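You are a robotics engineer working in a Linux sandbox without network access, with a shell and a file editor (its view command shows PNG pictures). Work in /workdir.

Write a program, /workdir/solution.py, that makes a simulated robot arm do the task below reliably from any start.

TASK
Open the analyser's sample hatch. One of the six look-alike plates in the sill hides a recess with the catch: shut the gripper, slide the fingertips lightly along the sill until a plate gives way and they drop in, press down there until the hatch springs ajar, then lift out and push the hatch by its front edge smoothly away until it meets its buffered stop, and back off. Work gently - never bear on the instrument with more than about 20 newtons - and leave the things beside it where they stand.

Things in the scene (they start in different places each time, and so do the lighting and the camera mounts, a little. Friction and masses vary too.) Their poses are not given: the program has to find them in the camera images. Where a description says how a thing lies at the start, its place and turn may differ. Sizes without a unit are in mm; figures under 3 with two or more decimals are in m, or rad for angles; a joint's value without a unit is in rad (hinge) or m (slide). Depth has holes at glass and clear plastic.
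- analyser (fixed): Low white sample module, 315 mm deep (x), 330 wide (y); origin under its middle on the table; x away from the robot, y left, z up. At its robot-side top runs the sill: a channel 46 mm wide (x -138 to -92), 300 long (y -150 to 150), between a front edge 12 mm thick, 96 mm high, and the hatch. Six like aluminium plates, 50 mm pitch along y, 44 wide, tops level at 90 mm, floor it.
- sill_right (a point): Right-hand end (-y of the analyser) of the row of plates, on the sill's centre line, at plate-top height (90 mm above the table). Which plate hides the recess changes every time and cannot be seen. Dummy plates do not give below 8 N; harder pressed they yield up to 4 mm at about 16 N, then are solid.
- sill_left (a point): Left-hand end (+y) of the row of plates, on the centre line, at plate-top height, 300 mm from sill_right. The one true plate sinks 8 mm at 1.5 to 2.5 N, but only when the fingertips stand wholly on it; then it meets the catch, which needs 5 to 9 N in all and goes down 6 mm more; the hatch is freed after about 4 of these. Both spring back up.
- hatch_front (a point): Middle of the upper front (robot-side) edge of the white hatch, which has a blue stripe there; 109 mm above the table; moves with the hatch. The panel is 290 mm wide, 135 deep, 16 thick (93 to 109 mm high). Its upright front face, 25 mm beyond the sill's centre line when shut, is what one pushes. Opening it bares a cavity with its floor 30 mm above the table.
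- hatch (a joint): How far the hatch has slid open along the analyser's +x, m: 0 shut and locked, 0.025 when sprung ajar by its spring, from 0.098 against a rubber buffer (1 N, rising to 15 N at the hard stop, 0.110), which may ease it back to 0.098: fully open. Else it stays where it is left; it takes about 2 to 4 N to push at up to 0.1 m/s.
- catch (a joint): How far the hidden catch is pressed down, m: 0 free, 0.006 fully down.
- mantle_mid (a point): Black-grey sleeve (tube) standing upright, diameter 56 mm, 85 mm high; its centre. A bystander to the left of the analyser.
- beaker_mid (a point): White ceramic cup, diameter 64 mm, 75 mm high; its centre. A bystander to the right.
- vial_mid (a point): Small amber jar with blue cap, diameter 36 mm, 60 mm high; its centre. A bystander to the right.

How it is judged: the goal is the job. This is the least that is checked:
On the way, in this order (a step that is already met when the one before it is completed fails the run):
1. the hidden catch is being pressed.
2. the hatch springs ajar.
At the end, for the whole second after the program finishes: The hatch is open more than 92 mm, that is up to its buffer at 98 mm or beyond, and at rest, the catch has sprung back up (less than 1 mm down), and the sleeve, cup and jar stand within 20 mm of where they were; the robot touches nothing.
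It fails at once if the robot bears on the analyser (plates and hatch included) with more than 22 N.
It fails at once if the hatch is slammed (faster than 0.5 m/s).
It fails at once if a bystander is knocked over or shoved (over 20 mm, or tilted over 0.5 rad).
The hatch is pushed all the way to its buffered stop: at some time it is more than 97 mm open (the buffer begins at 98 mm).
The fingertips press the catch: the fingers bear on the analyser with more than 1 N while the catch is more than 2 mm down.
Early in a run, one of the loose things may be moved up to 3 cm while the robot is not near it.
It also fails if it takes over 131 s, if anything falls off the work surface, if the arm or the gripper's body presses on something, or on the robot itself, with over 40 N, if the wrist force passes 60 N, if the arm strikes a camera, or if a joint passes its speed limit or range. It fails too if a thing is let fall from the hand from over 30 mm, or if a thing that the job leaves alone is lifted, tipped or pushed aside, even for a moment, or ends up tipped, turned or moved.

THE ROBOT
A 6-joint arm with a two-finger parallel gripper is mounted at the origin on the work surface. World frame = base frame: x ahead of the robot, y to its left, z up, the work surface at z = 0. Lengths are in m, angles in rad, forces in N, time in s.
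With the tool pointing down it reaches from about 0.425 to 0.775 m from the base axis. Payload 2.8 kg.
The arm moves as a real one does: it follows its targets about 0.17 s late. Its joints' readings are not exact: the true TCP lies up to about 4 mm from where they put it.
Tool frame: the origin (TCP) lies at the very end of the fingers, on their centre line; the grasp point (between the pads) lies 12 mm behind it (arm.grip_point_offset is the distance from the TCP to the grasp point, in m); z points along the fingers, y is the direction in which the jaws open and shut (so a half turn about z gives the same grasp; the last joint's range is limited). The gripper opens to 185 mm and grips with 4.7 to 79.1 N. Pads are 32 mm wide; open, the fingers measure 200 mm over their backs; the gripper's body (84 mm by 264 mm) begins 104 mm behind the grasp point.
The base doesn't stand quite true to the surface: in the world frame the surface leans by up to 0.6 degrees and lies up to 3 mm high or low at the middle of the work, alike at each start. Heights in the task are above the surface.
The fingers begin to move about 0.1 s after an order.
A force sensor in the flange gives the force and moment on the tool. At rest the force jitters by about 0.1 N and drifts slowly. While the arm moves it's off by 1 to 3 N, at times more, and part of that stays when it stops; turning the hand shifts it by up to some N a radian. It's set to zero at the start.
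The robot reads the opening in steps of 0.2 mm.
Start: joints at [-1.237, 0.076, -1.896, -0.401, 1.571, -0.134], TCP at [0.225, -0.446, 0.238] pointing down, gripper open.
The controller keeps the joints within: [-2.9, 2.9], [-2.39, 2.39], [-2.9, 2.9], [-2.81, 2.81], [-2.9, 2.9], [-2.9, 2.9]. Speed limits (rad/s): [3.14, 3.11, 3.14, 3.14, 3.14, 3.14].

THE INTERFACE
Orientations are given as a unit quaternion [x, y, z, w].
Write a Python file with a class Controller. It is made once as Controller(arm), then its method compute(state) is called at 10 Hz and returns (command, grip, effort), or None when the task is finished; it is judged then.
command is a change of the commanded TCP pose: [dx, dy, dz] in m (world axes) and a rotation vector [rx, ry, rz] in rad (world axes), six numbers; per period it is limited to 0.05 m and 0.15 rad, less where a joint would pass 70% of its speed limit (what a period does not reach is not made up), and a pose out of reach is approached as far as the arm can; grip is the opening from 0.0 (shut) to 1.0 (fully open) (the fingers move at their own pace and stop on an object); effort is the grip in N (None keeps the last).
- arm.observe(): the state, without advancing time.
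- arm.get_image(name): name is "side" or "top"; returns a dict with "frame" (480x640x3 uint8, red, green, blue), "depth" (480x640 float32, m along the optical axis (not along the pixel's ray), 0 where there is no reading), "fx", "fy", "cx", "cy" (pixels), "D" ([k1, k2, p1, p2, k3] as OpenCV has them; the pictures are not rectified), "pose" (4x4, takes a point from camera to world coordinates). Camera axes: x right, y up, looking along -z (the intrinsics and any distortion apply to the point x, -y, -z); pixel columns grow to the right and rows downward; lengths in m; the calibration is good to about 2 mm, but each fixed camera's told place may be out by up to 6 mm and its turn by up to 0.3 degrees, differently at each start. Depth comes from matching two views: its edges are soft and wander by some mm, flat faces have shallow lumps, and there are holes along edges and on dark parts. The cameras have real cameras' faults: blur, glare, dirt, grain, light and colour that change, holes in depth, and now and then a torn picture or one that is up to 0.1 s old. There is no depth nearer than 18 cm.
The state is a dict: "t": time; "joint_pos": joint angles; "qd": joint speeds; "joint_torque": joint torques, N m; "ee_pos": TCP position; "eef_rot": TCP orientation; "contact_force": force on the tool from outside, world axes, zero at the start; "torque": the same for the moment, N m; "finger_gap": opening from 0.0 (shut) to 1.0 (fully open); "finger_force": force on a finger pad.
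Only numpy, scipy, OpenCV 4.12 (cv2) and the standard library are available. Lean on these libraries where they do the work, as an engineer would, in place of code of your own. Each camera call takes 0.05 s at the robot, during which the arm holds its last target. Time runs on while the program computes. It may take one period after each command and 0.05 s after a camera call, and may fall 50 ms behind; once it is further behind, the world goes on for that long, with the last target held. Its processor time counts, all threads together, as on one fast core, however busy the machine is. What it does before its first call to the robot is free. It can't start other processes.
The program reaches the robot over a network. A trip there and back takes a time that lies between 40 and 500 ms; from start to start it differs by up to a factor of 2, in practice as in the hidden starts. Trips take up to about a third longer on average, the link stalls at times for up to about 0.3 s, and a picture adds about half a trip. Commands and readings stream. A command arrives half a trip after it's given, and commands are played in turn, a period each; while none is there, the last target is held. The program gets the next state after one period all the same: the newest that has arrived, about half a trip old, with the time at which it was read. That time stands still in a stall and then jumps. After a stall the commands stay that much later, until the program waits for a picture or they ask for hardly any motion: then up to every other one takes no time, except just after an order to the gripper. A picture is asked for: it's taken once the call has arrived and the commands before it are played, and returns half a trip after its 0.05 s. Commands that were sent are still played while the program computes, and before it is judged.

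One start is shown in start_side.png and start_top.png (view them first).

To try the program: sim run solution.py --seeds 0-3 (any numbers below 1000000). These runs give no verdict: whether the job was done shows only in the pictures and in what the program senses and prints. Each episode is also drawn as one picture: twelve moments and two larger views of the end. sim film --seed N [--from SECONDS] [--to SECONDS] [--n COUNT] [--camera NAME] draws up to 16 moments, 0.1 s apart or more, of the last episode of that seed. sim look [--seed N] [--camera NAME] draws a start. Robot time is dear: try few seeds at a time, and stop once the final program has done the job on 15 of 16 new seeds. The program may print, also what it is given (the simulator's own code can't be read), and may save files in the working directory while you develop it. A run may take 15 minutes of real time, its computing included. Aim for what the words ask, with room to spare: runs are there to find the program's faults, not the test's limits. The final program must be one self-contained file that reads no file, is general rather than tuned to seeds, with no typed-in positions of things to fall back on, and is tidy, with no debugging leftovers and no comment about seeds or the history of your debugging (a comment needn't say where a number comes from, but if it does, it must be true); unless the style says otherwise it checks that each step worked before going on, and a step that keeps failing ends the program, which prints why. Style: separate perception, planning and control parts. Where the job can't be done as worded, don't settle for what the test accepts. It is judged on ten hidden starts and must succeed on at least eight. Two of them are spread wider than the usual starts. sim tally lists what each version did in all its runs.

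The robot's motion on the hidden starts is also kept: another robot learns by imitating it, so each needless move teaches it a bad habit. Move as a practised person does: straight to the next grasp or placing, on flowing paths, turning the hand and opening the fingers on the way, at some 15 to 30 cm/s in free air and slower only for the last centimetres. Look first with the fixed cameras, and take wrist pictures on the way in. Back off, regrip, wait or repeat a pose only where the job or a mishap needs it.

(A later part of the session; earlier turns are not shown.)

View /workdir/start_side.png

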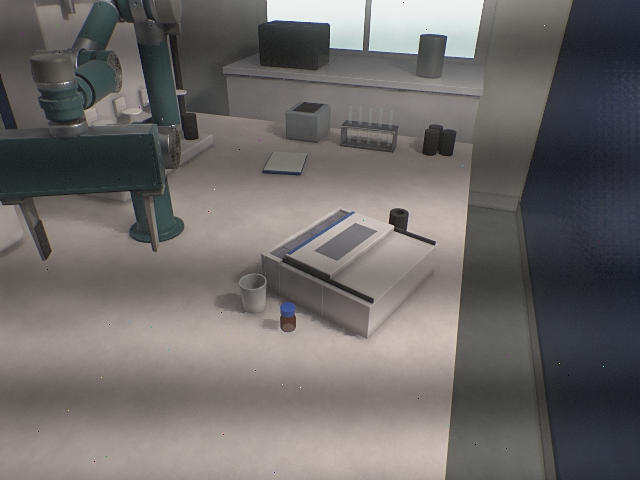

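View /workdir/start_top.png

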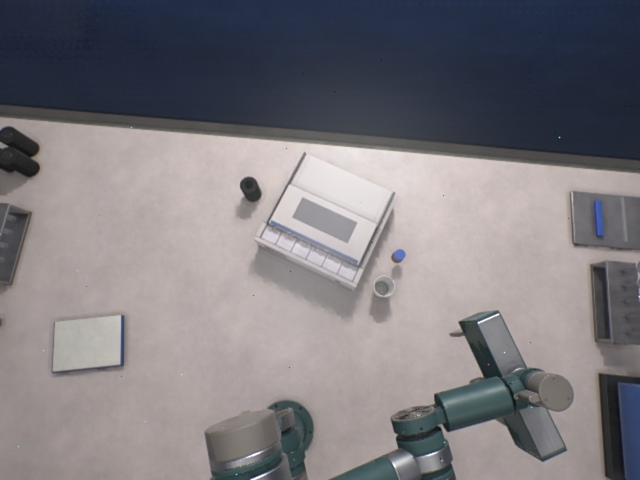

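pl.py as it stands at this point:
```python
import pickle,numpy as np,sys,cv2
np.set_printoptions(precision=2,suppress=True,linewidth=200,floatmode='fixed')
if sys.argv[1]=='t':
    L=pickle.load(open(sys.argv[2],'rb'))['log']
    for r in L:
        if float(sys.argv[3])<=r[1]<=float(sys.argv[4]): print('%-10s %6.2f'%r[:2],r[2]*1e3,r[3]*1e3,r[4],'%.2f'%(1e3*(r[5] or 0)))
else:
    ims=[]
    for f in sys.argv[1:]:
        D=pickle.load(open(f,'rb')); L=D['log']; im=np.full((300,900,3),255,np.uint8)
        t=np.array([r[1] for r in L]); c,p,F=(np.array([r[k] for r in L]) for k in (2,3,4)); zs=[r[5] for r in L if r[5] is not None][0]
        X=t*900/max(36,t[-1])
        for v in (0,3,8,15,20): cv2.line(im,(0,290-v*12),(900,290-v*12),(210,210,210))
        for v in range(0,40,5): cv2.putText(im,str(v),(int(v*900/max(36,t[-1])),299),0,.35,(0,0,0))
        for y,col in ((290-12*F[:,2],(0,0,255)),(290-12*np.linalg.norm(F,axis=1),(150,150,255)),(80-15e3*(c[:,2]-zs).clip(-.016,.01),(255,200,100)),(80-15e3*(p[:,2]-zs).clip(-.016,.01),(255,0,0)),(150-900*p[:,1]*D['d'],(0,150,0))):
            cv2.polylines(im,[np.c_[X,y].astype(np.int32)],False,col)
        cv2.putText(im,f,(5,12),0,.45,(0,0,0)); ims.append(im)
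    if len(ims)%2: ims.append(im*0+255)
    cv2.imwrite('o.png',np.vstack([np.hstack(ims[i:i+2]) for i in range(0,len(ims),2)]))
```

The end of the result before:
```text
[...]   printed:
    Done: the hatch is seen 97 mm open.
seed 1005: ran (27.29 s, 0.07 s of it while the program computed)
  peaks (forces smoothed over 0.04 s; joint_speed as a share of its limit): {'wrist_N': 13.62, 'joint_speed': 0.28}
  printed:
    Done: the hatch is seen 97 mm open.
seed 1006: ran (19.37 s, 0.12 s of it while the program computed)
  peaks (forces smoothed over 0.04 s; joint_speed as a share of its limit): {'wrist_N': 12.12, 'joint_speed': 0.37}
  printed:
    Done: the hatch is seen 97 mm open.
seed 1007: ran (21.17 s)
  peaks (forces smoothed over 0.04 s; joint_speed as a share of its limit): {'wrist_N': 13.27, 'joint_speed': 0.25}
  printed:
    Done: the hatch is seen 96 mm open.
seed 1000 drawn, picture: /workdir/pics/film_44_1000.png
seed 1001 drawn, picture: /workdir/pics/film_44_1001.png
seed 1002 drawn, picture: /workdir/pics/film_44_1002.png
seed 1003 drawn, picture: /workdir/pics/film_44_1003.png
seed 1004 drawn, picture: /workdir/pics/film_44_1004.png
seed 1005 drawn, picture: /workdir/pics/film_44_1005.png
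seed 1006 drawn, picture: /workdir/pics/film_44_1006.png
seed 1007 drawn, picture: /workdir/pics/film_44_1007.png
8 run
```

```bash
cd /workdir; mv data/run_* data/old/; cat solution.py logw.py > dev.py; sim run dev.py --seeds 1003; python3 pl.py data/run_*; python3 pl.py t data/run_*.pkl 3 26 | awk 'NR<75 || NR%3==0'
```

View /workdir/o.png

```text
seed 1003: ran (36.19 s)
  peaks (forces smoothed over 0.04 s; joint_speed as a share of its limit): {'wrist_N': 15.0, 'joint_speed': 0.33}
  printed:
    The hatch is not free yet; trying the plates one by one.
    opening 0.024 pictures so far 3
    opening 0.097 pictures so far 4
    Done: the hatch is seen 97 mm open.
    data/run_419_-64.pkl dir -1.0 y0 2 surface -0.4 {0}
seed 1003 drawn, picture: /workdir/pics/film_45_1003.png
1 run
approach     3.00 [ 30.84  21.86 106.45] [  13.34 -171.88  134.51] [0.64 0.46 0.76] 0.00
approach     3.11 [27.02 48.67 99.43] [  21.46 -143.33  131.90] [ 0.55 -0.73  0.16] 0.00
approach     3.20 [21.74 74.70 90.66] [  27.02 -118.45  129.39] [1.06 0.26 0.18] 0.00
approach     3.26 [15.27 99.31 79.15] [  29.85 -102.44  127.63] [-0.82 -0.39 -0.20] 0.00
approach     3.36 [  9.03 119.05  64.85] [ 33.42 -74.80 124.27] [-1.07 -0.94 -1.53] 0.00
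approach     3.48 [  4.69 131.30  48.83] [ 35.55 -40.13 119.47] [-0.30 -1.21  0.23] 0.00
approach     3.54 [  2.78 136.48  33.63] [ 35.70 -23.99 117.23] [ 0.46 -1.23 -0.34] 0.00
approach     3.70 [  2.34 137.80  21.99] [ 33.61  19.46 110.56] [ 1.11  0.45 -0.85] 0.00
approach     3.78 [  2.31 137.98  14.76] [ 30.85  41.94 105.07] [-0.04  0.09 -1.18] 0.00
approach     3.91 [  2.32 138.00  12.00] [24.86 74.58 94.15] [0.57 0.66 0.83] 0.00
touch_down   3.97 [  2.32 138.00  11.50] [21.58 88.82 87.82] [0.00 0.00 0.00] 0.00
touch_down   4.03 [  2.32 138.00  11.00] [ 17.63 103.55  79.44] [0.00 0.00 0.00] 0.00
touch_down   4.16 [  2.32 138.00  10.50] [ 11.08 124.06  61.04] [0.00 0.00 0.00] 0.00
touch_down   4.22 [  2.32 138.00  10.00] [  8.53 130.73  50.65] [0.00 0.00 0.00] 0.00
touch_down   4.33 [  2.32 138.00   9.50] [  6.01 136.11  36.27] [0.00 0.00 0.00] 0.00
touch_down   4.45 [  2.32 138.00   9.00] [  4.54 138.32  23.12] [0.00 0.00 0.00] 0.00
touch_down   4.52 [  2.32 138.00   9.00] [  4.26 138.64  18.88] [0.00 0.00 0.00] 0.00
touch_down   4.62 [  2.32 138.00   9.00] [  3.86 138.47  14.97] [0.00 0.00 0.00] 0.00
touch_down   4.80 [  2.32 138.00   9.00] [  3.39 138.21  12.57] [0.00 0.00 0.00] 0.00
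touch_down   4.89 [  2.32 138.00   8.64] [  3.11 138.12  11.64] [-0.03 -0.10  0.07] 0.00
touch_down   4.96 [  2.32 138.00   8.14] [  2.93 138.06  11.01] [-0.25  0.00  0.27] 0.00
touch_down   5.11 [  2.32 138.00   7.64] [  2.66 137.98   9.84] [ 0.21 -0.06  0.11] 0.00
touch_down   5.17 [  2.32 138.00   7.14] [  2.56 137.95   9.42] [ 0.03 -0.02  0.11] 0.00
touch_down   5.26 [  2.32 138.00   6.64] [  2.48 137.93   9.11] [-0.03  0.04 -0.18] 0.00
touch_down   5.41 [  2.32 138.00   6.14] [  2.50 137.92   9.04] [0.01 0.00 0.00] 0.00
touch_down   5.51 [  2.32 138.00   5.98] [  2.54 137.93   8.98] [ 0.14 -0.16  0.17] 0.00
touch_down   5.60 [  2.32 138.00   5.71] [  2.53 137.92   8.71] [ 0.00 -0.33  0.07] 0.00
touch_down   5.71 [  2.32 138.00   5.21] [  2.48 137.92   8.18] [ 0.14 -0.18 -0.07] 0.00
touch_down   5.80 [  2.32 138.00   4.71] [  2.44 137.91   7.69] [ 0.26 -0.17 -0.07] 0.00
touch_down   5.87 [  2.32 138.00   4.35] [  2.44 137.91   7.35] [ 0.11 -0.23  0.33] 0.00
touch_down   6.00 [  2.32 138.00   3.85] [  2.44 137.91   6.69] [ 0.24 -0.47 -0.20] 0.00
touch_down   6.09 [  2.32 138.00   3.35] [  2.41 137.91   6.26] [ 0.27 -0.42  0.13] 0.00
touch_down   6.19 [  2.32 138.00   2.98] [  2.42 137.91   5.98] [0.14 0.05 0.14] 0.00
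touch_down   6.28 [  2.32 138.00   2.78] [  2.48 137.93   5.78] [ 0.29 -0.10  0.22] 0.00
touch_down   6.40 [  2.32 138.00   2.30] [  2.48 137.93   5.30] [0.05 0.13 0.03] 0.00
touch_down   6.50 [  2.32 138.00   1.80] [  2.51 137.71   4.80] [ 0.21 -0.23 -0.07] 0.00
touch_down   6.58 [  2.32 138.00   1.44] [  2.54 137.60   4.44] [ 0.25 -0.42 -0.17] 0.00
touch_down   6.68 [  2.32 138.00   1.00] [  2.58 137.55   4.00] [-0.04 -0.72 -0.09] 0.00
touch_down   6.81 [  2.32 138.00   0.50] [  2.56 137.54   3.40] [ 0.31 -0.45 -0.03] 0.00
touch_down   6.92 [  2.32 138.00  -0.00] [  2.54 137.54   2.98] [ 0.25 -0.45 -0.00] 0.00
touch_down   7.01 [  2.32 138.00  -0.27] [  2.59 137.55   2.73] [ 0.17 -0.20  0.02] 0.00
touch_down   7.11 [  2.32 138.00  -0.66] [  2.60 137.55   2.34] [ 0.02 -0.09 -0.06] 0.00
touch_down   7.21 [  2.32 138.00  -1.15] [  2.57 137.55   1.85] [ 0.25 -0.16 -0.03] 0.00
touch_down   7.31 [  2.32 138.00  -1.57] [  2.56 137.55   1.43] [ 0.18 -0.24 -0.29] 0.00
touch_down   7.37 [  2.32 138.00  -1.81] [  2.57 137.55   1.19] [ 0.03 -0.73 -0.28] 0.00
touch_down   7.49 [  2.32 138.00  -2.31] [  2.58 137.56   0.61] [-0.49 -0.40  0.16] 0.00
touch_down   7.59 [  2.32 138.00  -2.81] [  2.54 137.55   0.12] [ 0.08 -0.47 -0.01] 0.00
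touch_down   7.69 [  2.32 138.00  -3.23] [  2.56 137.56  -0.23] [-0.45 -0.36  0.98] 0.00
touch_down   7.74 [  2.32 138.00  -3.36] [  2.60 137.56  -0.36] [-1.27 -0.36  2.31] 0.00
slide        7.89 [  2.32 138.00   3.30] [  2.69 137.58  -0.70] [-6.21 -1.12  9.15] -0.70
slide        7.98 [  2.32 138.00   3.30] [  2.69 137.58  -1.02] [-6.71 -1.64  9.48] -0.70
slide        8.11 [  2.32 138.00   3.30] [  2.70 137.58  -1.43] [-7.55 -1.57 10.38] -0.70
slide        8.21 [  2.32 137.40   3.30] [  2.70 137.58  -1.85] [-8.05 -1.88 10.92] -0.70
slide        8.30 [  2.32 136.20   3.30] [  2.71 137.58  -2.25] [-8.52 -1.18 11.68] -0.70
slide        8.40 [  2.32 134.40   3.30] [  2.71 137.57  -2.62] [-8.57 -1.31 12.24] -0.70
slide        8.47 [  2.32 132.60   3.24] [  2.71 137.57  -2.66] [-8.29 -1.13 11.73] -0.70
slide        8.59 [  2.32 130.80   2.96] [  2.48 137.52  -0.43] [2.37 1.15 8.05] -0.70
slide        8.70 [  2.32 129.00   2.69] [  0.47 137.13  -0.28] [ 1.03 -0.08  0.48] -0.70
slide        8.80 [  2.32 127.20   2.41] [  0.30 137.09   0.27] [ 0.30  0.49 -0.53] -0.70
slide        8.90 [  2.32 125.40   2.13] [  1.19 136.72   1.41] [ 0.16  0.13 -0.30] -0.70
slide        8.99 [  2.32 123.60   1.85] [  1.84 135.85   2.22] [-0.29  0.34 -0.38] -0.70
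slide        9.11 [  2.32 121.80   1.57] [  2.62 134.18   3.01] [-0.09  0.17 -0.10] -0.70
slide        9.18 [  2.32 120.00   1.29] [  3.05 133.09   3.34] [-0.41 -0.09 -0.32] -0.70
slide        9.27 [  2.32 118.20   1.01] [  3.57 131.55   3.58] [ 0.35 -0.02 -0.32] -0.70
slide        9.35 [  2.32 116.40   0.73] [  3.88 130.12   3.60] [0.33 0.45 0.51] -0.70
slide        9.50 [  2.32 114.60   0.46] [  3.14 127.20   2.74] [-0.04 -0.19  0.16] -0.70
slide        9.61 [  2.32 112.80   0.18] [  2.82 125.24   2.26] [-0.01 -0.27  0.04] -0.70
slide        9.68 [  2.32 111.00  -0.10] [  2.74 123.90   2.03] [-0.08 -0.30 -0.05] -0.70
slide        9.80 [  2.32 109.20  -0.38] [  2.68 121.81   1.72] [-0.04 -0.17 -0.24] -0.70
slide        9.91 [  2.32 107.40  -0.66] [  2.66 119.88   1.45] [ 0.14 -0.03 -0.01] -0.70
slide       10.01 [  2.32 105.60  -0.94] [  2.66 118.09   1.22] [-0.06  0.41  0.04] -0.70
slide       10.11 [  2.32 103.80  -1.22] [  2.69 116.20   1.02] [ 0.33 -0.04  0.23] -0.70
slide       10.15 [  2.32 102.00  -1.50] [  2.70 115.45   0.93] [0.08 0.26 0.19] -0.70
slide       10.30 [  2.32 100.20  -1.50] [  2.74 112.79   0.64] [ 0.07 -0.23  0.06] -0.70
slide       10.39 [ 2.32 98.40 -1.50] [  2.78 111.15   0.47] [-0.16  0.19  0.07] -0.70
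slide       10.68 [ 2.32 93.00 -1.50] [  2.90 105.96  -0.01] [ 0.09  0.33 -0.02] -0.70
slide       11.00 [ 2.32 87.60 -1.18] [  3.50 101.11  -0.38] [-0.59  7.37  6.22] -0.38
release_hatch*  11.29 [ 2.32 85.80  3.01] [ 3.80 97.04 -0.61] [-0.77  9.73  8.92] -0.40
release_hatch*  11.58 [ 2.32 90.97  4.65] [ 3.78 91.90 -1.18] [ 0.53 10.62 10.10] -0.40
catch_up    11.90 [ 2.32 91.00  3.60] [ 3.78 87.38 -0.23] [1.38 2.23 2.47] -0.40
catch_up    12.19 [ 2.32 91.00  3.60] [ 1.95 86.41  5.85] [ 0.23 -0.17 -0.09] -0.40
press       12.52 [ 2.32 91.00  2.40] [ 2.69 89.75  4.14] [0.00 0.00 0.00] -0.40
press       12.81 [ 2.32 91.00 -1.20] [ 2.96 90.35  3.92] [-0.35 -0.05  0.17] -0.40
press       13.07 [ 2.32 91.00 -1.40] [ 3.13 90.41  3.89] [-0.06 -0.04  0.28] -0.40
press       13.36 [ 2.32 91.00 -1.40] [ 3.48 90.45  1.29] [0.11 0.41 0.04] -0.40
release_hatch*  13.62 [ 2.31 84.66  7.76] [ 3.13 90.52 -0.70] [-5.10 -0.72  9.58] -0.40
release_hatch*  14.01 [ 2.25 52.25  8.71] [ 3.14 90.52 -0.80] [-5.89 -0.95  9.84] -0.40
release_hatch*  14.25 [ 2.23 41.00  3.60] [ 1.74 90.41 -0.21] [2.03 0.62 1.85] -0.40
catch_up    14.61 [ 2.23 41.00  3.60] [ 4.41 64.90 10.05] [0.15 1.21 1.03] -0.40
catch_up    14.88 [ 2.23 41.00  3.60] [ 3.45 43.57  7.58] [0.25 0.23 0.40] -0.40
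press       15.21 [ 2.23 41.00  0.00] [ 2.60 40.99  3.86] [ 0.50  0.22 -0.06] -0.40
press       15.51 [ 2.23 41.00 -1.40] [ 2.52 40.89  3.64] [0.39 0.28 0.19] -0.40
press       15.79 [ 2.23 41.00 -1.40] [ 2.48 40.62  1.50] [0.18 0.23 0.35] -0.40
release_hatch*  16.07 [ 2.22 40.83  4.39] [ 2.57 40.59 -0.90] [-6.03  0.03 10.19] -0.40
release_hatch*  16.41 [-0.05 12.34  9.55] [ 2.58 40.59 -1.14] [-6.69  0.24 10.53] -0.40
release_hatch*  16.62 [-1.71 -8.50  4.94] [ 2.58 40.59 -1.14] [-6.65  0.32 10.69] -0.40
catch_up    16.98 [-1.75 -9.00  3.60] [ 0.26 27.31  6.64] [ 0.84  0.56 -0.48] -0.40
catch_up    17.23 [-1.75 -9.00  3.60] [1.00 1.49 9.45] [ 0.24 -0.52  0.85] -0.40
press       17.57 [-1.75 -9.00  1.20] [-1.45 -9.28  4.08] [-0.54  0.35 -0.07] -0.40
press       17.90 [-1.75 -9.00 -1.40] [-1.44 -9.42  3.71] [-0.34 -0.26  0.58] -0.40
press       18.20 [-1.75 -9.00 -1.40] [-1.37 -9.55  2.85] [-0.34 -0.05  0.26] -0.40
release_hatch*  18.48 [-1.75 -9.00  0.05] [-1.43 -9.57 -0.33] [-6.66  0.61  9.66] -0.40
release_hatch*  18.79 [ -1.35 -25.36   9.27] [-1.43 -9.57 -1.13] [-7.54  0.73 10.60] -0.40
release_hatch*  19.02 [ -0.63 -54.80   7.12] [-1.43 -9.57 -1.14] [-7.53  0.86 10.83] -0.40
catch_up    19.37 [ -0.53 -59.00   3.60] [ -3.57 -16.36   4.39] [-0.57 -0.09  0.07] -0.40
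catch_up    19.69 [ -0.53 -59.00   3.60] [ -1.46 -46.76   8.87] [ 0.90 -0.51  0.40] -0.40
press       20.01 [ -0.53 -59.00   2.40] [  0.66 -59.20   4.82] [0.00 0.00 0.00] -0.40
press       20.27 [ -0.53 -59.00  -1.20] [  1.39 -59.71   4.79] [-0.22 -0.42 -0.02] -0.40
press       20.58 [ -0.53 -59.00  -1.40] [  0.11 -59.48   3.73] [-0.58 -0.42 -0.24] -0.40
press       20.88 [ -0.53 -59.00  -1.40] [ -0.28 -59.44   0.39] [-0.16 -0.44  0.11] -0.40
release_hatch*  21.22 [ -0.53 -65.34   7.76] [ -0.14 -59.47  -1.08] [-7.25  1.42 10.51] -0.40
release_hatch*  21.50 [ -0.53 -97.75   8.71] [ -0.14 -59.47  -1.10] [-7.12  1.59 10.70] -0.40
release_hatch*  21.80 [  -0.53 -109.00    3.60] [ -2.58 -59.91   0.28] [-0.67  0.34 -0.46] -0.40
catch_up    22.11 [  -0.53 -109.00    3.60] [ -0.31 -86.19   9.27] [-0.03 -0.29  0.26] -0.40
catch_up    22.41 [  -0.53 -109.00    3.60] [  -0.95 -107.20    5.16] [-0.75 -0.63 -0.66] -0.40
press       22.71 [  -0.53 -109.00    0.00] [   0.11 -109.35    3.93] [-0.27  0.06  0.51] -0.40
press       22.97 [  -0.53 -109.00   -1.40] [   0.23 -109.51    3.97] [-0.18 -0.07  0.69] -0.40
press       23.30 [  -0.53 -109.00   -1.40] [   1.37 -110.09    2.57] [-0.22  0.10  0.53] -0.40
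press       23.56 [  -0.53 -109.00   -1.40] [   0.35 -109.69   -0.68] [ 1.11 -0.12  2.23] -0.40
press       23.88 [  -0.53 -109.00   -3.80] [  -0.05 -109.53   -1.20] [ 1.25 -0.56  2.14] -0.40
press       24.20 [  -0.53 -109.00   -4.36] [  -0.20 -109.47   -1.36] [ 1.15 -0.36  1.79] -0.40
press       24.51 [  -0.53 -109.00   -5.51] [  -0.25 -109.45   -2.51] [ 0.82 -0.48  2.48] -0.40
press       24.81 [  -0.53 -109.00   -7.33] [  -0.27 -109.43   -4.33] [ 1.37 -1.13  2.45] -0.40
press       25.11 [  -0.53 -109.00   -7.63] [  -0.25 -109.44   -4.63] [ 0.53 -0.70  2.29] -0.40
press       25.41 [  -0.53 -109.00   -9.70] [  -0.28 -109.42   -7.04] [ 1.22 -1.26  2.64] -0.40
press       25.71 [  -0.53 -109.00  -10.41] [  -0.27 -109.43   -7.41] [ 0.97 -1.15  2.97] -0.40
press       25.99 [  -0.53 -109.00  -11.30] [  -0.18 -109.46   -8.30] [-1.53 -0.28  7.23] -0.40
```

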